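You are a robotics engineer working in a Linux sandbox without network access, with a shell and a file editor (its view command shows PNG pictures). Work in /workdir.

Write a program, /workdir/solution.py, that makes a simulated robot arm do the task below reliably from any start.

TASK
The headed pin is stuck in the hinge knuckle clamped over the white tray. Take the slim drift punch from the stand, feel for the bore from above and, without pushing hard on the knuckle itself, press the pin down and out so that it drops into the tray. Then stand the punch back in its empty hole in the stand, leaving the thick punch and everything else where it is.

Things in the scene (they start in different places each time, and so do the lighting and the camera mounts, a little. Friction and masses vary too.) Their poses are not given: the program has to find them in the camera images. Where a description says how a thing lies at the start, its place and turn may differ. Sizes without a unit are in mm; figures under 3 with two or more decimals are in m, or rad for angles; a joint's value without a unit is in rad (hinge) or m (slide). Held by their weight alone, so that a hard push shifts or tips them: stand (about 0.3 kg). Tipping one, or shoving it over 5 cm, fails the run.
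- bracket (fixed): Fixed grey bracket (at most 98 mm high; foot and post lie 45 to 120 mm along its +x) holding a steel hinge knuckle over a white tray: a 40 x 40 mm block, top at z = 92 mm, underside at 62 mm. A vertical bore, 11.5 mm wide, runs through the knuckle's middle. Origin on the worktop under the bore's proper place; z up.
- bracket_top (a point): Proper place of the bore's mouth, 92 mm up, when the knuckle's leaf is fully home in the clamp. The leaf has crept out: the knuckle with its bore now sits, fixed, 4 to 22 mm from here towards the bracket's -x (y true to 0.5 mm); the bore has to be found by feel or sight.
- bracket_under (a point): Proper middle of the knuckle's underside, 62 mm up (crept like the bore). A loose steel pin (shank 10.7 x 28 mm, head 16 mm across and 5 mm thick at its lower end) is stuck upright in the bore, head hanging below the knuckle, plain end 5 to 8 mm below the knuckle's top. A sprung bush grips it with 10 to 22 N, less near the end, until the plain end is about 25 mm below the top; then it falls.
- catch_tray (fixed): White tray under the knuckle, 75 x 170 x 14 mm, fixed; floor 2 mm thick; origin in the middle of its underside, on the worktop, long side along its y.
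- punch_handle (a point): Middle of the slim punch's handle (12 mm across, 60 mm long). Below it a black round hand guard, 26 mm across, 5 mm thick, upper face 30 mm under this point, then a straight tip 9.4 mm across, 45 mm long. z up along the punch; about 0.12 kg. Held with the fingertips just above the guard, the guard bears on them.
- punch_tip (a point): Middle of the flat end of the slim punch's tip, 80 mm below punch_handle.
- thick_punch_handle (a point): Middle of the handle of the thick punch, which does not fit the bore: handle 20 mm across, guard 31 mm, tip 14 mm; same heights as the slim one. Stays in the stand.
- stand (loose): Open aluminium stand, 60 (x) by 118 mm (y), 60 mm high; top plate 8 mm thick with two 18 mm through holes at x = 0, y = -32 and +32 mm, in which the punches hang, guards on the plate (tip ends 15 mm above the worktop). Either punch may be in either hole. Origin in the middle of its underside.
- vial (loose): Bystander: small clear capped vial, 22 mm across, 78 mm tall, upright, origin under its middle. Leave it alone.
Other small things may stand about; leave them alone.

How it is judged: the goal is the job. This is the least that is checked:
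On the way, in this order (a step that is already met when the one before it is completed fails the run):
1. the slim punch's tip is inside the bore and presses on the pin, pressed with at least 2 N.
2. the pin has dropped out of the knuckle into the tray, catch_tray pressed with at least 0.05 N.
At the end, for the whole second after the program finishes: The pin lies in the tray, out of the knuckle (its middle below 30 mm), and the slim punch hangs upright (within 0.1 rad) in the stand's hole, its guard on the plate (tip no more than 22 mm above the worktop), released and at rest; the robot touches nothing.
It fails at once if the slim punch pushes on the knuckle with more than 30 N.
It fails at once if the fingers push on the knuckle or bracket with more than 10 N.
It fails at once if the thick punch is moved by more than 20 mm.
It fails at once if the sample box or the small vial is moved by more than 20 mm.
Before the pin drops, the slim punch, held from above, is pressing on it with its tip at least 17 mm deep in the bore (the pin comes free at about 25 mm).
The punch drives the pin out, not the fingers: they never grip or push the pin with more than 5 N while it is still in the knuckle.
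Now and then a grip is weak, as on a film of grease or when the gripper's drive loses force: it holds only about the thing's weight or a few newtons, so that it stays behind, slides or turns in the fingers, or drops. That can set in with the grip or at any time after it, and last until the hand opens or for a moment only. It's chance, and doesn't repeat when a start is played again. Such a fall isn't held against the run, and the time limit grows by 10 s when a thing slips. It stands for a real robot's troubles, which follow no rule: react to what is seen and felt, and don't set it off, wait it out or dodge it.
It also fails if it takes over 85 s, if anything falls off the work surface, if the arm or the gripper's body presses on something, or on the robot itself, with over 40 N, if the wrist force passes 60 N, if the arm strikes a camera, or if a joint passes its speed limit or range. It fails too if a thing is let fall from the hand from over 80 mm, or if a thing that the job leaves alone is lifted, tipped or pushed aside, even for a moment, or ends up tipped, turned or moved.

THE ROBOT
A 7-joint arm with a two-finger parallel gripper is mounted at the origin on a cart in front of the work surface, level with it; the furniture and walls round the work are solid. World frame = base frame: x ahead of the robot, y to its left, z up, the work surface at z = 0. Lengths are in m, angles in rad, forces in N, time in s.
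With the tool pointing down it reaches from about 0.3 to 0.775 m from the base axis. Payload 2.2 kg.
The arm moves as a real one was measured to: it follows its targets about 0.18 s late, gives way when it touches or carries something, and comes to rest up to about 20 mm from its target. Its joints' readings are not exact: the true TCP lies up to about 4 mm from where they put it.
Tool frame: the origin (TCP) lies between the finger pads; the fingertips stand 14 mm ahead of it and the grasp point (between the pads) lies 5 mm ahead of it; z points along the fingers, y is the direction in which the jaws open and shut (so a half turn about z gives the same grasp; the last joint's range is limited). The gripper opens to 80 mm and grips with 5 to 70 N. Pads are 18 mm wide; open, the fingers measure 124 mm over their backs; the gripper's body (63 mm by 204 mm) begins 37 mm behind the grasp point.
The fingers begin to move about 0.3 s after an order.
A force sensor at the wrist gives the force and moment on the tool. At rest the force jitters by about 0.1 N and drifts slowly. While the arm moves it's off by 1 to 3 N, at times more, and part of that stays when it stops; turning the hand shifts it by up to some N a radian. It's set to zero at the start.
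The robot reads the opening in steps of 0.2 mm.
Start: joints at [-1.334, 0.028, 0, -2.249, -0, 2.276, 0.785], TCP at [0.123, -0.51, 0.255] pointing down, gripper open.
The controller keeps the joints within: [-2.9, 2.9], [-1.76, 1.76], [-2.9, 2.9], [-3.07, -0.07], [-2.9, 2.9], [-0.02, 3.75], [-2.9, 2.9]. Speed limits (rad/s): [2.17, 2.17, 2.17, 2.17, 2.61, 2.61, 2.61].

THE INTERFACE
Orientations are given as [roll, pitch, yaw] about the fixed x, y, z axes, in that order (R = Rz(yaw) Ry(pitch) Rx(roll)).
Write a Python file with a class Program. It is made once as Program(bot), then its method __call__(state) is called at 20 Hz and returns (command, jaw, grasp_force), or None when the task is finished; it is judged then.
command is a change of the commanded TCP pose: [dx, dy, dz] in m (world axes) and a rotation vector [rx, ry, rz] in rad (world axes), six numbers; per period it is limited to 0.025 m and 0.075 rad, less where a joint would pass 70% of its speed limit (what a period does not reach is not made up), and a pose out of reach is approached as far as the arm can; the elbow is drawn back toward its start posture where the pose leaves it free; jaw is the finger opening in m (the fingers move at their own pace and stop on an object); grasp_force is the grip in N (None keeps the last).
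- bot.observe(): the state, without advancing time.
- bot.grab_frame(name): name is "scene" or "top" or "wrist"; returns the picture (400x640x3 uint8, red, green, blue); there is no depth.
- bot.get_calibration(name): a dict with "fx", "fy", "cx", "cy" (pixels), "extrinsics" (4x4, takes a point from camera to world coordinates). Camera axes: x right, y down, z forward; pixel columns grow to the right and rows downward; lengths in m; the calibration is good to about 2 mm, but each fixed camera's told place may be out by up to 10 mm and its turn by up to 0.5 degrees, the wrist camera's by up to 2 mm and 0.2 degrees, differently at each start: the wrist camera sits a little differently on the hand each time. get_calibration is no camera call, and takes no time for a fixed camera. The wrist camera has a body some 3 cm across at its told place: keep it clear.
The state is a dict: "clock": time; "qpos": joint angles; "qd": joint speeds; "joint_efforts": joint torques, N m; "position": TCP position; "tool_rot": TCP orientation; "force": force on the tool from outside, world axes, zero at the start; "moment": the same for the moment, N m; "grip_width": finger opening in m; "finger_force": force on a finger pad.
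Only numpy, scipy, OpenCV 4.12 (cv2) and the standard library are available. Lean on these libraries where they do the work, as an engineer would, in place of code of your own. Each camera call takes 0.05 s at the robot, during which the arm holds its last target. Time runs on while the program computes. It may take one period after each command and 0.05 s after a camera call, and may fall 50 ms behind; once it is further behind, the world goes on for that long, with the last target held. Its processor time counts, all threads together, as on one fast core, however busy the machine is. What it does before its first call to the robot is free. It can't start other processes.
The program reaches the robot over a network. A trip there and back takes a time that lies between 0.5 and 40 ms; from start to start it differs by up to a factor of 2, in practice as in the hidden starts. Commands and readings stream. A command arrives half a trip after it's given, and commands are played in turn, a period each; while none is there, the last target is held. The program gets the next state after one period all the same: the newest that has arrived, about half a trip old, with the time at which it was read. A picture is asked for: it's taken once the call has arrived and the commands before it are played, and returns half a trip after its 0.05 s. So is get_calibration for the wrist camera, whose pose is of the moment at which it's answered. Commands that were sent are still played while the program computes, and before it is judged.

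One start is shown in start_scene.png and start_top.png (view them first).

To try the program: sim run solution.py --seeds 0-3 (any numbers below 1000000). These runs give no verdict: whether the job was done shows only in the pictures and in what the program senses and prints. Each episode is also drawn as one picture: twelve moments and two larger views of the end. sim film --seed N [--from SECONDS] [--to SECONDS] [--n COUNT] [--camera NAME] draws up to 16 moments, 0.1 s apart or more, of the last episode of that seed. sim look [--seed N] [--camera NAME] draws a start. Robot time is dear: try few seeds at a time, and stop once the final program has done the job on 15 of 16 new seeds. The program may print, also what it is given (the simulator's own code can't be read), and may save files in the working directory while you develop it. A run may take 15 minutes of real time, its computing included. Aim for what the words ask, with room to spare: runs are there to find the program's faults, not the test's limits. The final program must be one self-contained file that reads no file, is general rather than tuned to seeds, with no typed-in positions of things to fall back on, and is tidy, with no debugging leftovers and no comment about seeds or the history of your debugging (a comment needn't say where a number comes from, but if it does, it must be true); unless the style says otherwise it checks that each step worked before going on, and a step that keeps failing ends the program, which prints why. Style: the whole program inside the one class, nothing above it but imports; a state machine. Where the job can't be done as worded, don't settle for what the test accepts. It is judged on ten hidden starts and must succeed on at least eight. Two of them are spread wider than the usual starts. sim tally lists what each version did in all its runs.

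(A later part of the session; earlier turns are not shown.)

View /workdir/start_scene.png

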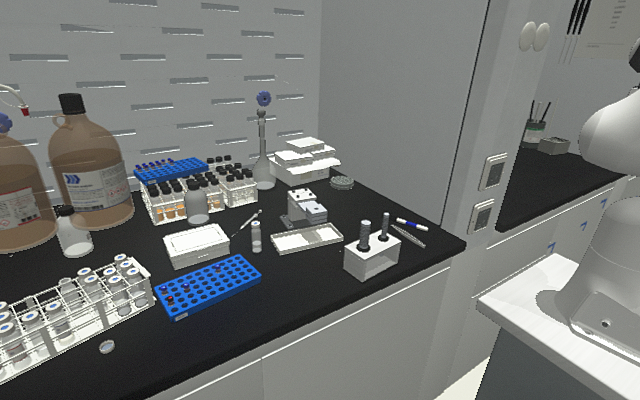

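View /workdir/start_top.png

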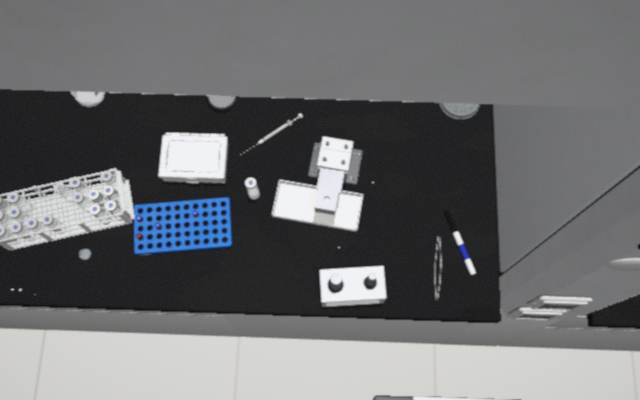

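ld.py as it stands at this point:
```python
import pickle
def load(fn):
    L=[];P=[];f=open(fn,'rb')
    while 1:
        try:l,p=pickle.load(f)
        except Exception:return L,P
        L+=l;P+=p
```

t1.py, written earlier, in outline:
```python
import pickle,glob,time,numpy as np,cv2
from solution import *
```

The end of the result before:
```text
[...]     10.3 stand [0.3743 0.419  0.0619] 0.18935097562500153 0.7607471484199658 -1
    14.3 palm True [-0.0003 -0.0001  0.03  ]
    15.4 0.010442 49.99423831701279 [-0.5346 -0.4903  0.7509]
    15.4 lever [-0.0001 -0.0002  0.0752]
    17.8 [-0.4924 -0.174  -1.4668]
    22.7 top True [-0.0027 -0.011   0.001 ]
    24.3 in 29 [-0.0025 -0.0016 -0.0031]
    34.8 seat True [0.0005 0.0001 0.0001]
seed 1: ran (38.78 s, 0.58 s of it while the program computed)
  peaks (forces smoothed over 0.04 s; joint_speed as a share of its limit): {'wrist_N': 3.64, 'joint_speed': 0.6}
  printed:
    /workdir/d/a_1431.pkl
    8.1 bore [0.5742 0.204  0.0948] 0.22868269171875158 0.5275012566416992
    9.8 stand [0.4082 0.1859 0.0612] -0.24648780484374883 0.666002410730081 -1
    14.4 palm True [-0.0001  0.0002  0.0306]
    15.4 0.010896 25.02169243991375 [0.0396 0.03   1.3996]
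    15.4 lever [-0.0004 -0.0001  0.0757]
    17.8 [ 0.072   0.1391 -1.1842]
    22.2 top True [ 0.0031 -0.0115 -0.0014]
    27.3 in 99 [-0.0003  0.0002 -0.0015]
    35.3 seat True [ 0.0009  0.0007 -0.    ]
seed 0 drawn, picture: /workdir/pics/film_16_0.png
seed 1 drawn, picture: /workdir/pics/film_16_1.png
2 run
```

```bash
cd /workdir; cat > v5.py <<'E'
import sys,numpy as np,cv2
from ld import load
np.set_printoptions(precision=1,suppress=True,linewidth=200)
L,P=load(sys.argv[1]);t0,t1,n=map(float,sys.argv[2:5])
for i,(st,g,p,f,b,s) in enumerate(L):
    if t0<st['clock']<t1 and i%n==0:print('%.2f'%st['clock'],s,p*1e3,(g-p)*1e3,f,(np.array(st['tool_rot'])[:2]%(2*np.pi)+1)%np.pi*100-100,'%.1f %.1f'%(st['grip_width']*1e3,st['finger_force']))
E
cat > v6.py <<'E'
import sys,numpy as np,cv2
from ld import load
o=[]
for f in sys.argv[1:]:
    L,P=load(f)
    for p in P[1:]:
        im=p[1].copy()
        if p[0]=='wrist':im=im[:,120:520].copy()
        else:im=im[:,120:520].copy()
        cv2.putText(im,'%.1f %s'%(p[3]['clock'],p[4]),(5,15),0,.5,(255,255,0));o.append(im)
while len(o)%5:o.append(o[0]*0)
cv2.imwrite('o.png',np.vstack([np.hstack(o[i:i+5]) for i in range(0,len(o),5)])[...,::-1])
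E
python3 v5.py d/a_1429.pkl 20 29 2;python3 v5.py d/a_1431.pkl 14 28 6; python3 v6.py d/a_1429.pkl d/a_1431.pkl
```

View /workdir/o.png

```text
20.05  [559.5 207.6 124.2] [  3.9   0.5 -19.8] [-3.   1.2 -1.3] [0.6 0.1] 10.4 50.0
20.15  [560.4 207.7 116.5] [  3.    0.5 -15.2] [-2.6  0.8 -0.8] [0.7 0.2] 10.4 50.0
20.25  [561.2 207.1 108.8] [ 2.2  1.  -7.9] [-2.9  1.  -1.6] [0.7 0.3] 10.4 50.0
20.35  [561.6 206.8 102.9] [ 1.8  1.4 -2. ] [-2.9  0.9 -1.6] [0.8 0.4] 10.4 50.0
20.45  [561.7 206.6  99.9] [1.7 1.5 1. ] [-2.6  1.1 -1.6] [0.9 0.5] 10.4 50.0
20.55  [561.5 207.2  99.3] [1.9 1.  1.6] [-2.5  0.9 -1.1] [0.9 0.5] 10.4 50.0
20.65  [561.3 208.3  99.4] [ 2.1 -0.1  1.5] [-2.4  1.1 -1.4] [0.9 0.4] 10.4 50.0
20.75  [561.2 209.3  99.6] [ 2.2 -1.1  1.3] [-2.8  1.3 -1.3] [0.9 0.3] 10.4 50.0
20.85  [561.4 209.9  99.9] [ 2.  -1.7  1. ] [-2.7  1.2 -0.9] [1.  0.2] 10.4 50.0
20.95  [562.  209.6 100.2] [ 1.4 -1.4  0.7] [-2.9  1.2 -1.3] [0.9 0.1] 10.4 50.0
21.05  [562.8 208.8 100.5] [ 0.6 -0.6  0.4] [-3.   1.2 -1.2] [0.8 0.1] 10.4 50.0
21.15  [563.3 208.1 100.7] [0.1 0.  0.2] [-2.6  1.3 -1.1] [0.8 0.1] 10.4 50.0
21.25  [563.4 207.8 100.6] [0.1 0.3 0.3] [-2.8  1.2 -1. ] [0.8 0.1] 10.4 50.0
21.46  [563.1 208.4 100.6] [ 0.3 -0.2  0.3] [-2.9  1.6 -1.2] [0.8 0.1] 10.4 50.0
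21.56  [563.  208.6 100.6] [ 0.4 -0.5 -1.2] [ 0.   0.1 -0.3] [0.8 0.1] 10.4 50.0
21.66  [563.2 208.8 100.6] [ 0.2 -0.7 -2.7] [-0.2  0.2 -0.6] [ 0.7 -0. ] 10.4 50.0
21.76  [564.5 209.1 100.9] [-1.1 -0.9 -4.5] [ 0.3  0.3 -0.1] [ 0.5 -0.4] 10.4 50.0
21.86  [565.3 208.8 100.9] [-1.9 -0.7 -6. ] [ 0.3 -0.2  0.1] [ 0.4 -0.7] 10.4 50.0
21.96  [565.5 208.5 100.1] [-2.1 -0.3 -6.8] [ 0.2  0.2 -0.1] [ 0.3 -0.7] 10.4 50.0
22.06  [565.2 208.3  98.7] [-1.8 -0.1 -6.8] [ 0.  -0.2  0. ] [ 0.2 -0.6] 10.4 50.0
22.16  [564.6 208.5  97. ] [-1.2 -0.3 -6.6] [-0.1 -0.1 -0.5] [ 0.1 -0.5] 10.4 50.0
22.26  [564.  208.9  95.3] [-0.6 -0.7 -6.4] [-0.2 -0.1 -0.1] [ 0.1 -0.5] 10.4 50.0
22.36  [563.8 209.2  94. ] [-0.4 -1.1 -6.6] [-0.   0.3  1.1] [ 0.1 -0.6] 10.4 50.0
22.46  [564.2 209.2  94. ] [-0.8 -1.1 -7.7] [-0.2  0.2  1.8] [ 0.1 -0.7] 10.4 50.0
22.56  [564.4 208.9  93.9] [-1.  -0.7 -8.4] [-0.1  0.1  2.5] [ 0.  -0.7] 10.4 50.0
22.66  [564.5 208.6  93.9] [-1.  -0.  -8.6] [-0.2  0.2  3. ] [-0.1 -0.6] 10.4 50.0
22.87  [564.6 208.6  93.9] [-0.8  0.7 -8.3] [0.3 0.4 3.2] [-0.2 -0.4] 10.4 50.0
22.97  [564.5 208.6  93.9] [-0.5  1.4 -7.8] [ 0.3 -0.3  3.2] [-0.3 -0.3] 10.4 50.0
23.07  [564.5 208.8  93.9] [-0.2  2.  -7.2] [ 0.5 -0.6  3.8] [-0.4 -0.2] 10.4 50.0
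23.17  [564.4 209.1  93.9] [ 0.2  2.5 -6.7] [ 0.5 -0.7  3.3] [-0.4 -0.2] 10.4 50.0
23.27  [564.2 209.5  93.9] [ 0.6  2.8 -6.3] [ 0.1 -0.9  3.3] [-0.4 -0.2] 10.4 50.0
23.37  [563.9 210.4  93.9] [ 1.1  2.7 -6. ] [ 0.3 -0.6  3.1] [-0.4 -0.2] 10.4 50.0
23.47  [563.6 211.5  94. ] [ 1.8  2.3 -6. ] [ 0.1 -0.8  2.4] [-0.4 -0.3] 10.4 50.0
23.57  [563.1 212.8  94. ] [ 2.5  1.8 -6.3] [ 0.5 -0.7  1.9] [-0.3 -0.3] 10.4 50.0
23.67  [562.9 214.   94. ] [ 2.9  1.4 -6.6] [-0.5 -0.8  1.8] [-0.3 -0.4] 10.4 50.0
23.77  [563.1 215.   93.9] [ 3.   1.2 -6.7] [-0.3 -0.7  2.3] [-0.2 -0.5] 10.4 50.0
23.87  [563.6 215.6  93.9] [ 2.7  1.3 -6.8] [-0.4 -0.7  2.2] [-0.2 -0.5] 10.4 50.0
23.97  [564.2 215.9  93.9] [ 2.4  1.7 -7. ] [-0.3 -0.7  2. ] [-0.2 -0.4] 10.4 50.0
24.07  [564.8 216.5  93.7] [ 2.1  1.9 -7.3] [-0.3 -0.5  1.3] [-0.2 -0.3] 10.4 50.0
24.17  [564.9 217.2  92.3] [ 2.2  1.9 -7.2] [ 0.1 -0.4 -0.1] [-0.  -0.2] 10.4 50.0
24.27  [564.8 217.9  89.8] [ 0.  0. -6.] [ 0.5 -0.4 -0.1] [ 0.2 -0. ] 10.4 50.0
24.48  [565.8 219.3  88.2] [-1.  -1.4 -5.9] [-0.9 -1.1  1.7] [ 0.3 -0. ] 10.4 50.0
24.57  [566.  218.6  88.1] [-1.3 -0.7 -7.4] [-0.9 -0.3  2. ] [0.1 0.2] 10.4 50.0
24.68  [566.1 218.5  88.1] [-1.3 -0.6 -8.8] [-1.2 -0.1  2.9] [0.2 0.1] 10.4 50.0
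24.77  [566.  218.5  88.1] [ -1.3  -0.5 -10.3] [-1.2 -0.   3.2] [0.3 0.1] 10.4 50.0
24.88  [566.  218.4  88. ] [ -1.2  -0.5 -11.8] [-1.1 -0.1  3.9] [0.3 0.1] 10.4 50.0
24.98  [566.  218.4  88. ] [ -1.2  -0.5 -13.2] [-0.9 -0.2  4.6] [0.3 0.1] 10.4 50.0
25.07  [566.  218.5  87.9] [ -1.2  -0.5 -14.7] [-1.1 -0.2  5.6] [0.3 0.1] 10.4 50.0
25.18  [566.  218.5  87.9] [ -1.2  -0.6 -16.1] [-1.3 -0.3  6.6] [0.3 0. ] 10.4 50.0
25.27  [566.  218.5  87.8] [ -1.2  -0.6 -17.5] [-1.2 -0.3  7.3] [0.2 0. ] 10.4 50.0
25.38  [565.9 218.4  87.5] [ -1.1  -0.5 -18.7] [-0.7 -0.1  7.1] [ 0.2 -0. ] 10.4 50.0
25.48  [565.8 218.3  87. ] [ -1.1  -0.4 -19.8] [-0.2  0.   6.7] [ 0.2 -0.1] 10.4 50.0
25.57  [565.8 218.2  86.2] [ -1.   -0.3 -20.5] [-0.3 -0.2  7.4] [ 0.1 -0.1] 10.4 50.0
25.68  [565.8 218.3  85.1] [ -1.   -0.3 -20.9] [-0.3 -0.1  7.6] [ 0.  -0.2] 10.4 50.0
25.77  [565.7 218.2  83.8] [ -0.9  -0.3 -21.1] [-0.2  0.1  7.8] [-0.  -0.2] 10.4 50.0
25.88  [565.7 218.2  82.3] [ -0.9  -0.2 -21. ] [-0.1  0.   7.6] [-0.  -0.2] 10.4 50.0
25.98  [565.6 217.9  80.5] [ -0.8   0.  -20.8] [ 0.1 -0.1  6.3] [-0.  -0.1] 10.4 50.0
26.07  [565.2 217.6  77.6] [ -0.5   0.4 -19.4] [0.5 0.  5.8] [ 0.  -0.1] 10.4 50.0
26.18  [565.1 217.7  74.5] [ -0.3   0.2 -17.8] [ 0.4 -0.   4.9] [ 0.  -0.1] 10.4 50.0
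26.27  [565.  217.9  71.9] [ -0.3   0.1 -16.7] [ 0.2 -0.   3.7] [ 0. -0.] 10.4 50.0
26.38  [563.8 217.5  67.7] [  1.    0.4 -13.9] [ 0.5 -0.4  0.4] [0.3 0.2] 10.4 50.0
26.48  [563.2 217.4  61.9] [1.6 0.5 2.8] [ 0.1 -0.3 -0.1] [0.5 0.4] 10.4 50.0
26.57  [563.  217.2  57.9] [1.8 0.7 6.8] [ 1.1  0.1 -1.4] [0.6 0.5] 10.4 50.0
26.68  [564.  217.4  59.3] [0.8 0.5 5.4] [-0.2  0.  -0.4] [0.3 0.4] 10.4 50.0
26.77  [565.5 217.6  62.2] [-0.7  0.3  2.5] [-0.3 -1.2 -0.4] [-0.2  0.2] 10.4 50.0
26.88  [565.7 217.6  64.3] [-1.   0.3  0.4] [-1.2 -1.  -0.4] [-0.3  0.2] 10.4 50.0
26.98  [565.8 217.7  65.5] [-1.1  0.2 -0.8] [-1.6 -0.9 -0.5] [-0.3  0.1] 10.4 50.0
27.18  [565.9 217.7  65.7] [-1.1  0.2 -0.2] [-1.1 -0.8 -0.2] [-0.3  0.1] 10.4 50.0
27.28  [565.9 217.7  65.7] [-1.1  0.2  2. ] [-1.1 -0.7 -0.3] [-0.3  0.1] 10.4 50.0
27.38  [565.9 217.7  65.8] [-1.1  0.2  5.5] [-0.8 -0.9 -0.8] [-0.3  0.1] 10.4 50.0
27.48  [565.9 217.7  66.5] [-1.1  0.2  9.4] [-0.6 -0.8 -0.5] [-0.3  0.1] 10.4 50.0
27.58  [565.9 217.6  68.7] [-1.1  0.4 12.7] [-0.6 -0.4 -0.6] [-0.4  0.2] 10.4 50.0
27.68  [565.9 217.4  72.5] [-1.1  0.6 14.7] [-0.7 -0.7 -1.4] [-0.5  0.2] 10.4 50.0
27.78  [565.9 217.3  77.9] [-1.1  0.7 15.1] [-0.5 -0.3 -0.2] [-0.6  0.3] 10.4 50.0
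27.88  [565.9 217.3  84.1] [-1.1  0.6 14.3] [-0.3 -0.3 -0.5] [-0.7  0.2] 10.4 50.0
27.98  [565.6 217.6  90.5] [-0.8  0.3 12.6] [-0.1 -0.6 -0.4] [-0.7  0.1] 10.4 50.0
28.08  [565.1 217.8  96.6] [-0.4  0.1 10.1] [ 0.5 -0.4 -0.1] [-0.7  0. ] 10.4 50.0
28.18  [564.9 217.9 101.9] [-0.1 -0.   7. ] [-0.2 -0.3 -0.7] [-0.7 -0. ] 10.4 50.0
28.28  [565.1 218.2 106.4] [-0.4 -0.2  3.3] [-0.3 -0.2 -0.2] [-0.6 -0. ] 10.4 50.0
28.38  [565.5 218.3 109.6] [-0.4 -0.2  4. ] [ 0.6 -0.2  0. ] [-0.6 -0.1] 10.4 50.0
28.48  [565.6 218.2 111.2] [ 0.2  0.4 12.2] [ 0.1 -0.4 -0.4] [-0.6 -0.1] 10.4 50.0
28.58  [565.4 218.1 112.8] [ 1.2  1.1 21.8] [ 0.5 -0.4 -1.3] [-0.5 -0. ] 10.4 50.0
28.68  [565.9 218.1 117.4] [ 1.3  1.4 24.5] [ 0.4 -0.  -0.9] [-0.4  0.3] 10.4 50.0
28.78  [567.  218.6 126.3] [-0.3  1.4 16.6] [-0.5 -0.5 -0.2] [-0.3  0.4] 10.4 50.0
28.99  [568.8 219.7 144.8] [-5.8  3.7 -2. ] [ 0.6 -0.3  0.6] [-0.6  0.1] 10.4 50.0
14.03  [399.7 154.8  92.3] [ 0.8  0.1 -4.9] [ 0.2 -0.1 -0.4] [0.1 0. ] 40.0 0.0
14.32  [400.3 155.1  91.8] [ 0.1 -0.2 -6.3] [-0.4 -0.   2.9] [-0.1 -0.2] 40.0 0.0
14.62  [400.4 155.1  91.9] [-0.  -0.2 -0.1] [-0.3 -0.   1.9] [-0.2 -0.2] 40.0 0.0
14.93  [400.4 155.1  91.9] [-0.  -0.2 -0.1] [-0.2 -0.1  2. ] [-0.2 -0.2] 25.9 0.0
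15.22  [400.5 155.1  91.9] [-0.  -0.2 -0.1] [0.2 0.2 1.1] [-0.2 -0.2] 10.4 50.0
15.61  [400.4 154.9  16.2] [-0.2 -0.3  2.9] [-0.   0.1  1.4] [-0.1 -0.2] 10.9 25.0
15.91  [400.2 154.8  17.2] [ 0.1 -0.1 22.3] [-0.1  0.  -1.9] [-0.2  0. ] 10.9 25.0
16.21  [400.3 155.4  36.2] [ 0.1 -0.6 28.7] [-0.3 -0.  -1.7] [0.2 0.2] 10.9 25.0
16.51  [401.3 155.9  63.1] [-0.8 -1.1 13.1] [-0.4 -0.5 -1.5] [ 0.1 -0.2] 10.9 25.0
16.81  [401.  155.8  74.1] [-0.5 -0.9 34.6] [-0.1 -0.2 -1.8] [ 0.  -0.2] 10.9 25.0
17.11  [402.9 157.2 106.7] [-2.5 -2.3 34.5] [ 0.3  0.2 -1.5] [1.2 0.3] 10.9 25.0
17.41  [404.6 157.7 140.2] [-4.1 -2.8  1. ] [-0.1 -0.5 -0.8] [-0.  -0.6] 10.9 25.0
17.71  [402.3 155.8 138.8] [-1.9 -0.9  2.4] [ 0.1  0.2 -1.6] [ 0.3 -0.3] 10.9 25.0
18.10  [401.4 155.3 138.1] [17.3  3.4  2.9] [ 0.1  0.2 -1.2] [ 0.5 -0.2] 10.9 25.0
18.40  [419.8 157.5 144.8] [57.4 13.7 -4.2] [-0.4 -0.9 -1.2] [-0.5 -0.8] 10.9 25.0
18.70  [478.9 168.4 147.5] [63.5 16.6 -7.4] [-0.9 -1.2 -0.7] [-1.1 -0.5] 10.9 25.0
19.00  [542.4 180.8 142.3] [33.8 11.4 -2.6] [-1.3 -0.2 -1.8] [-0.5  0.2] 10.9 25.0
19.30  [572.8 188.2 137.2] [ 4.1  4.2 -6.7] [-0.7 -1.  -1.6] [-0.1  0.4] 10.9 25.0
19.60  [573.  190.5 127.9] [  3.9   1.9 -19.1] [-1.8 -1.1 -0.5] [0.7 0.5] 10.9 25.0
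19.90  [575.  190.8 107. ] [ 2.   1.6 -4.3] [-1.5 -0.9 -1.6] [0.9 0.5] 10.9 25.0
20.20  [575.  190.9 101. ] [1.9 1.5 1.8] [-1.8 -0.8 -1. ] [1.1 0.5] 10.9 25.0
20.50  [575.6 192.  101.7] [1.3 0.4 1. ] [-1.6 -1.  -1.5] [1.  0.5] 10.9 25.0
20.89  [576.6 192.5 102.7] [ 0.3 -0.2 -0.7] [-0.1 -0.2 -0.2] [0.7 0.4] 10.9 25.0
21.19  [578.6 192.8 103.1] [-1.6 -0.4 -5.6] [ 0.2  0.  -0.2] [0.1 0.3] 10.9 25.0
21.49  [578.2 192.9  99.5] [-1.2 -0.6 -6.5] [-0.2  0.4 -0.2] [-0.1  0.3] 10.9 25.0
21.79  [577.3 192.6  94.6] [-0.3 -0.2 -6.1] [0.3 0.6 0. ] [-0.1  0.2] 10.9 25.0
22.09  [577.4 192.6  93.3] [-0.4 -0.2 -8.2] [-0.3  0.4  2.3] [-0.2  0.2] 10.9 25.0
22.48  [577.3 192.6  93.3] [-0.8  1.3 -8. ] [-0.2  0.3  3.3] [-0.2  0.2] 10.9 25.0
22.77  [577.2 193.   93.3] [-1.2  3.3 -6.8] [ 0.4 -0.2  3.3] [-0.2  0.1] 10.9 25.0
23.07  [576.3 195.5  93.3] [-0.8  3.1 -5.5] [0.  0.4 3.3] [-0.2 -0. ] 10.9 25.0
23.38  [575.3 198.5  93.3] [-0.4  2.5 -5.2] [ 0.1 -0.3  2.3] [-0.2 -0.2] 10.9 25.0
23.68  [574.4 201.1  93.2] [ 0.   2.2 -6.3] [ 0.2 -0.1  2. ] [-0.1 -0.4] 10.9 25.0
23.98  [573.6 203.3  93.2] [ 0.6  0.8 -6.3] [ 0.6 -0.   2.7] [-0.1 -0.4] 10.9 25.0
24.27  [573.4 204.1  93.2] [ 0.8 -0.  -6.4] [ 0.2 -0.2  2.5] [-0.1 -0.4] 10.9 25.0
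24.57  [573.4 204.1  93.2] [ 0.8 -0.  -6.7] [ 0.1 -0.3  2.3] [-0.1 -0.4] 10.9 25.0
24.88  [573.4 204.1  93.2] [ 0.8 -0.  -6.8] [-0.3 -0.3  2.5] [-0.1 -0.4] 10.9 25.0
25.18  [573.6 204.1  93.3] [ 0.6 -0.1 -6.8] [-0.3 -0.   2.4] [-0.2 -0.4] 10.9 25.0
25.48  [573.8 204.2  93.3] [ 0.4 -0.1 -6.8] [-0.4  0.1  2.3] [-0.2 -0.4] 10.9 25.0
25.77  [573.8 204.2  93.3] [ 0.4 -0.2 -6.9] [-0.4  0.   2.6] [-0.2 -0.4] 10.9 25.0
26.07  [573.8 204.2  93.3] [ 0.4 -0.2 -6.9] [-0.4  0.   2.5] [-0.2 -0.4] 10.9 25.0
26.38  [573.8 204.2  93.3] [ 0.4 -0.2 -7. ] [-0.4  0.   2.4] [-0.2 -0.4] 10.9 25.0
26.68  [574.  204.3  93.3] [ 0.3 -0.2 -7. ] [-0.5 -0.   2.6] [-0.2 -0.4] 10.9 25.0
26.98  [574.  204.3  93.2] [ 0.3 -0.2 -6.9] [-0.4 -0.   2.5] [-0.2 -0.4] 10.9 25.0
27.27  [574.  204.3  93.3] [ 0.3 -0.2 -6.9] [-0.3  0.   2.5] [-0.2 -0.4] 10.9 25.0
27.67  [574.8 204.5  94. ] [-0.5 -0.5 -0.7] [ 0.2  0.1 -0. ] [-0.3 -0.4] 10.9 25.0
27.97  [574.9 204.6  94.2] [-0.7 -0.6 -0.9] [ 0.1  0.4 -0.1] [-0.4 -0.4] 10.9 25.0
```

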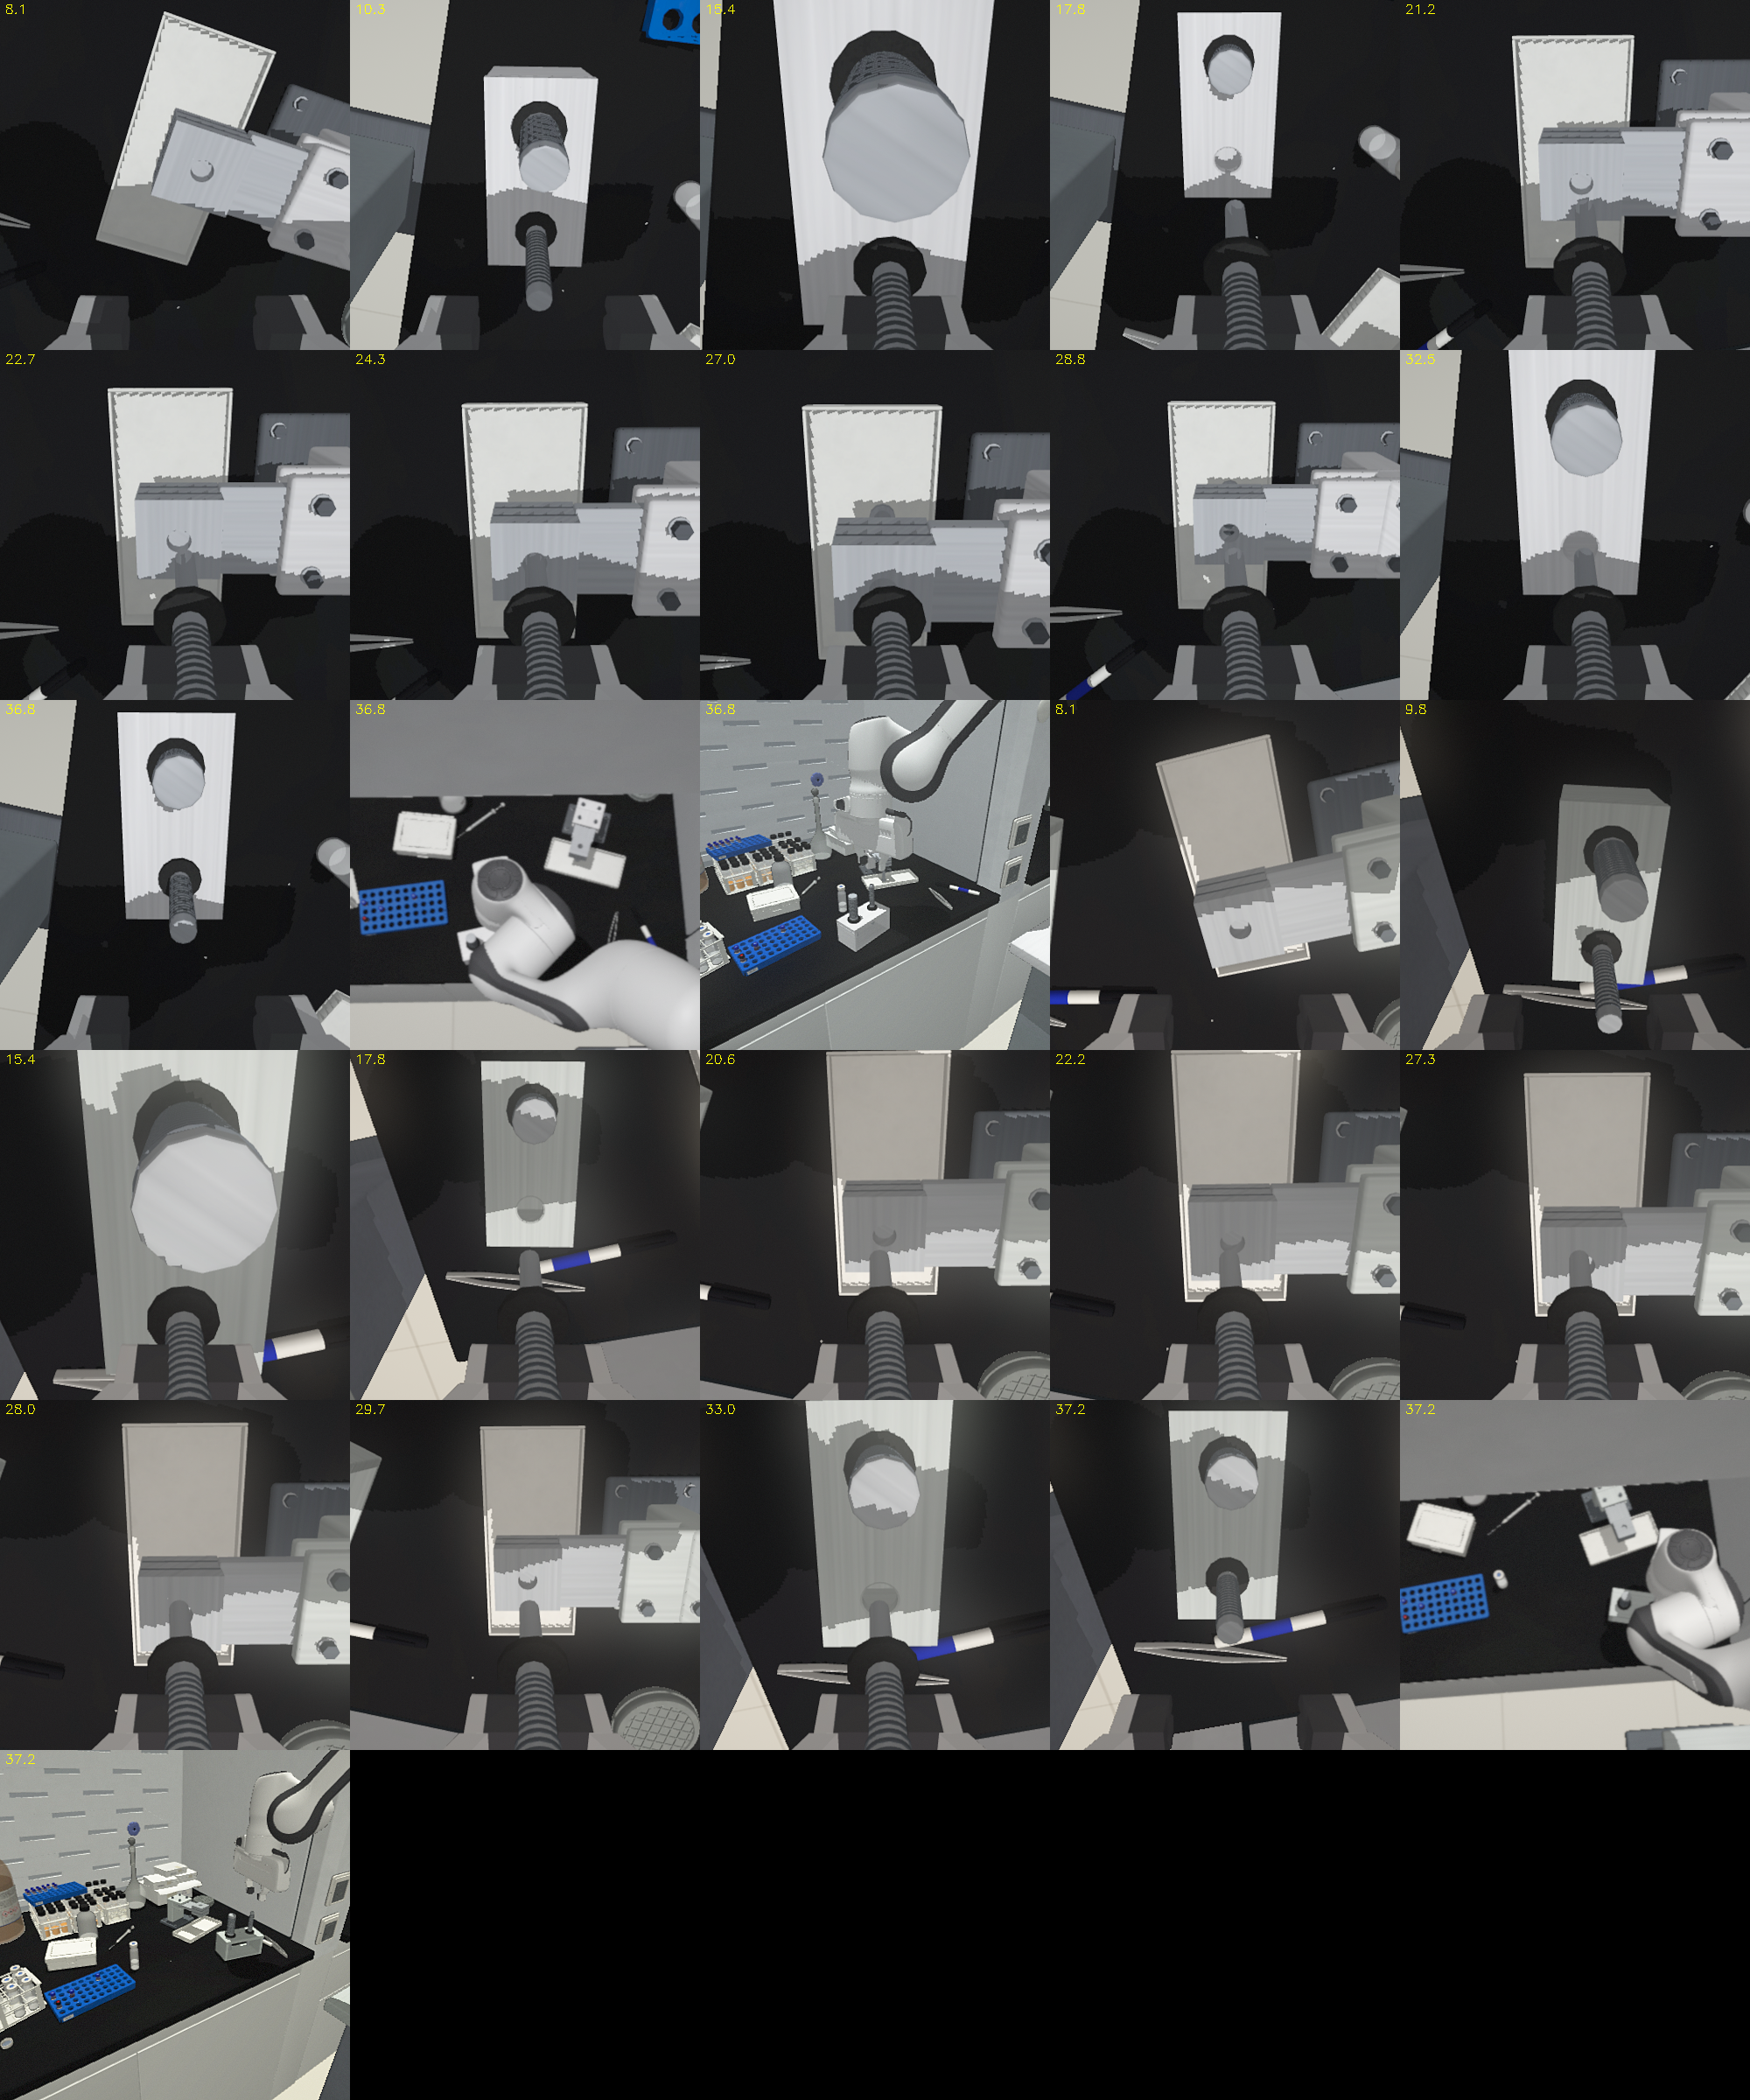

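```bash
cd /workdir; cat > p1d.py <<'E'
import numpy as np
def sim(F0,g,rate,look,m=6,D=62,K=520,delay=.13,stop=.028,end=.45,back=0):
    x=.006;v=0;pin=x;T=[.012]*20;X=[x]*3;r=.012;mx=0;done=False;vg=0;dt=.001
    for k in range(300):
        ve=(X[-1]-X[-2])/.05
        if not done and X[-1]+look*ve>stop:done=k;
        if done: T.append(.031-back*max(ve,0))
        else: r+=rate*.05;T.append(r-g*(X[-1]-.006))
        for i in range(50):
            t=np.interp(len(T)-2+i/50-delay/.05+1,range(len(T)-8,len(T)),T[-8:])
            f=K*(t-x)-D*v;Fp=F0*np.interp(pin,[.012,.025,.0251],[1,end,0]) if x>=pin-1e-6 else 0
            vn=v+f/m*dt;vn=max(vn-(Fp+2.5)/m*dt,0) if vn>0 else min(vn+2.5/m*dt,0)
            v=vn;x+=v*dt;pin=max(pin,x)
            if x>.045 and not vg:vg=v
        X.append(x)
        if done and k>done+15:break
    return '%4.1f/%.1fs/%.2f'%(pin*1e3,k*.05-.8,vg)
for a in[(0,.015,0),(1,.03,0),(1,.03,.1),(2,.03,.1),(2,.04,.15),(3,.04,.1),(3,.05,.1)]:
  for b in (0,.15):
    print(a,b,[sim(F,*a,back=b) for F in(8,12,16,19,22,25)])
E
python3 p1d.py
cat > hand0.py <<'E'

    def punch_outline(self):
        """The slim punch seen from its +x side and above; origin at the tip's end, z up."""
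        return np.vstack([self.arc([0, 0, 0.045], 0.0127, -1.6, 1.6, 20, 2.0, 1),
                          self.arc([0, 0, 0.050], 0.0059, -1.4, 1.4, 10, 1.0, -1),
                          self.arc([0, 0, 0], 0.0046, -1.4, 1.4, 10, 1.0, 0)]
                         + [self.line([0, s * 0.0046, 0.001], [0, s * 0.0046, 0.018], [0, s, 0], 8, 0.6, 0) for s in (-1, 1)]
                         + [self.line([0, s * 0.0059, 0.052], [0, s * 0.0059, 0.061], [0, s, 0], 5, 0.3, -1) for s in (-1, 1)])

    @staticmethod
    def place_in_hand(trials):
        """Punch poses in the tool frame from: offsets x and y at the pads, length below the TCP, tilt."""
        turns = Rotation.from_euler("y", trials[:, 3]).as_matrix() @ np.diag([1.0, -1, -1])
        return np.column_stack([trials[:, :2], np.zeros(len(trials))]) - turns[:, :, 2] * trials[:, 2:3], turns
E
cat > t2.py <<'E'
import sys,time
exec(open('vis0.py').read()+open('hand0.py').read());P=Program(None)
from t1 import draw
from ld import load
o=[]
for f in('d/a_1429.pkl','d/a_1431.pkl'):
    L,pics=load(f);p=pics[2];R=Rotation.from_euler('xyz',p[3]['tool_rot']).as_matrix();T=np.eye(4);T[:3,:3]=R;T[:3,3]=p[3]['position']
    c=dict(p[2],extrinsics=np.linalg.inv(T)@p[2]['extrinsics'])
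    for p in pics[3:11]:
        v=P.make_view(p[1],c);ol=P.punch_outline();t=time.process_time()
        a=P.fit(v,ol,[0,0,.0753,0],[(.004,9),(.004,9),(0,1),(0,1)],P.place_in_hand,.001)
        b=P.fit(v,ol,a[0]+[0,0,.02,0],[(.004,5),(0,1),(.024,25),(.45,31)],P.place_in_hand,.0012)
        print(a,b,time.process_time()-t);q,Q=P.place_in_hand(a[0][None]);o.append(draw(v,ol,q[0],Q[0])[400:,480:800])
cv2.imwrite('o.png',np.vstack([np.hstack(o[i:i+4]) for i in range(0,16,4)])[...,::-1])
E
OMP_NUM_THREADS=1 python3 t2.py
```

View /workdir/o.png

```text
(0, 0.015, 0) 0 ['37.7/2.2s/0.00', '42.2/2.5s/0.00', '47.3/3.0s/0.09', '51.0/3.4s/0.15', '53.7/3.7s/0.18', '55.3/4.1s/0.21']
(0, 0.015, 0) 0.15 ['37.3/2.2s/0.00', '41.5/2.5s/0.00', '46.3/3.0s/0.08', '49.7/3.4s/0.15', '52.2/3.7s/0.18', '53.5/4.1s/0.21']
(1, 0.03, 0) 0 ['34.1/1.6s/0.00', '38.2/1.8s/0.00', '42.5/1.9s/0.00', '46.9/2.0s/0.08', '50.8/2.2s/0.13', '53.9/2.4s/0.17']
(1, 0.03, 0) 0.15 ['33.7/1.6s/0.00', '37.7/1.8s/0.00', '41.9/1.9s/0.00', '46.2/2.0s/0.07', '49.9/2.2s/0.13', '52.6/2.4s/0.17']
(1, 0.03, 0.1) 0 ['32.4/1.6s/0.00', '33.5/1.7s/0.00', '36.0/1.8s/0.00', '39.2/1.9s/0.00', '40.9/2.1s/0.00', '48.3/2.3s/0.13']
(1, 0.03, 0.1) 0.15 ['31.9/1.6s/0.00', '32.6/1.7s/0.00', '34.8/1.8s/0.00', '37.8/1.9s/0.00', '39.2/2.1s/0.00', '46.7/2.3s/0.11']
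(2, 0.03, 0.1) 0 ['33.9/2.2s/0.00', '34.0/2.3s/0.00', '33.1/2.0s/0.00', '38.8/2.2s/0.00', '40.3/2.4s/0.00', '46.2/2.6s/0.07']
(2, 0.03, 0.1) 0.15 ['33.3/2.2s/0.00', '33.6/2.3s/0.00', '31.6/2.0s/0.00', '37.5/2.2s/0.00', '38.5/2.4s/0.00', '44.5/2.6s/0.00']
(2, 0.04, 0.15) 0 ['29.1/1.3s/0.00', '34.0/1.6s/0.00', '35.0/1.7s/0.00', '39.0/1.9s/0.00', '38.7/1.9s/0.00', '35.3/1.9s/0.00']
(2, 0.04, 0.15) 0.15 ['27.7/1.3s/0.00', '32.8/1.6s/0.00', '33.5/1.7s/0.00', '37.9/1.9s/0.00', '37.6/1.9s/0.00', '33.9/1.9s/0.00']
(3, 0.04, 0.1) 0 ['34.2/2.2s/0.00', '27.5/1.7s/0.00', '32.9/1.8s/0.00', '37.6/1.9s/0.00', '38.5/2.0s/0.00', '43.6/2.2s/0.00']
(3, 0.04, 0.1) 0.15 ['33.6/2.2s/0.00', '27.3/1.7s/0.00', '31.3/1.8s/0.00', '36.2/1.9s/0.00', '36.5/2.0s/0.00', '41.7/2.2s/0.00']
(3, 0.05, 0.1) 0 ['30.1/1.3s/0.00', '34.7/1.5s/0.00', '36.7/1.6s/0.00', '42.7/1.8s/0.00', '45.1/1.9s/0.02', '46.6/1.9s/0.08']
(3, 0.05, 0.1) 0.15 ['29.3/1.3s/0.00', '33.8/1.5s/0.00', '35.1/1.6s/0.00', '41.5/1.8s/0.00', '43.7/1.9s/0.00', '45.0/1.9s/0.01']
(array([0.0023, 0.0016, 0.0753, 0.    ]), 0.4892298741857742) (array([ 0.0081,  0.0016,  0.0745, -0.2144]), 0.5646395033835595) 0.15974376700000015
(array([0.0024, 0.0019, 0.0753, 0.    ]), 0.46836240648067223) (array([ 0.0034,  0.0019,  0.0748, -0.0146]), 0.48362131292835403) 0.14321278800000004
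(array([0.0025, 0.0016, 0.0753, 0.    ]), 0.49790271110270695) (array([0.0004, 0.0016, 0.0775, 0.0208]), 0.5217449253649806) 0.07860351600000004
(array([0.0023, 0.0016, 0.0753, 0.    ]), 0.4721262690322153) (array([ 0.0002,  0.0016,  0.0789, -0.0018]), 0.47850765319990707) 0.07317603900000003
(array([0.0023, 0.0015, 0.0753, 0.    ]), 0.5167814511192587) (array([ 0.0022,  0.0015,  0.0765, -0.0259]), 0.5637613419122225) 0.05193031100000001
(array([0.0024, 0.0015, 0.0753, 0.    ]), 0.49404254264503344) (array([ 0.008 ,  0.0015,  0.0756, -0.2191]), 0.5643061872411136) 0.09417440100000007
(array([0.0027, 0.0015, 0.0753, 0.    ]), 0.4231429825247876) (array([ 0.0031,  0.0015,  0.0765, -0.0491]), 0.43774062504285377) 0.06373428300000006
(array([0.0027, 0.0014, 0.0753, 0.    ]), 0.40018076262725855) (array([ 0.0046,  0.0014,  0.0726, -0.0054]), 0.40701395296331117) 0.05560152000000018
(array([ 0.0031, -0.0015,  0.0753,  0.    ]), 0.4660901952789825) (array([ 0.0072, -0.0015,  0.0756, -0.1681]), 0.5390456791999269) 0.0606454030000001
(array([ 0.003 , -0.0017,  0.0753,  0.    ]), 0.5452504215569334) (array([ 0.0037, -0.0017,  0.0749, -0.0093]), 0.5570915220562241) 0.04731688300000014
(array([ 0.0031, -0.0016,  0.0753,  0.    ]), 0.5377003616974529) (array([ 0.0054, -0.0016,  0.0728, -0.0242]), 0.5507836647909778) 0.04874698199999994
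(array([ 0.0031, -0.0017,  0.0753,  0.    ]), 0.5080483465487587) (array([ 0.0076, -0.0017,  0.0726, -0.1252]), 0.5337333352738542) 0.050222589999999734
(array([ 0.0029, -0.0017,  0.0753,  0.    ]), 0.5605384974768547) (array([ 0.0032, -0.0017,  0.0756, -0.0136]), 0.5785605306688953) 0.05716402000000009
(array([ 0.003 , -0.0017,  0.0753,  0.    ]), 0.5559039064124529) (array([ 0.0032, -0.0017,  0.0757, -0.0141]), 0.573100604831466) 0.04661226399999974
(array([ 0.0031, -0.0017,  0.0753,  0.    ]), 0.5074694076103384) (array([ 0.0043, -0.0017,  0.0744, -0.0209]), 0.5367232531501817) 0.059398305999999845
(array([ 0.0029, -0.0016,  0.0753,  0.    ]), 0.5421883645563805) (array([ 0.0073, -0.0016,  0.0729, -0.1242]), 0.569777328967406) 0.048951889000000026
```

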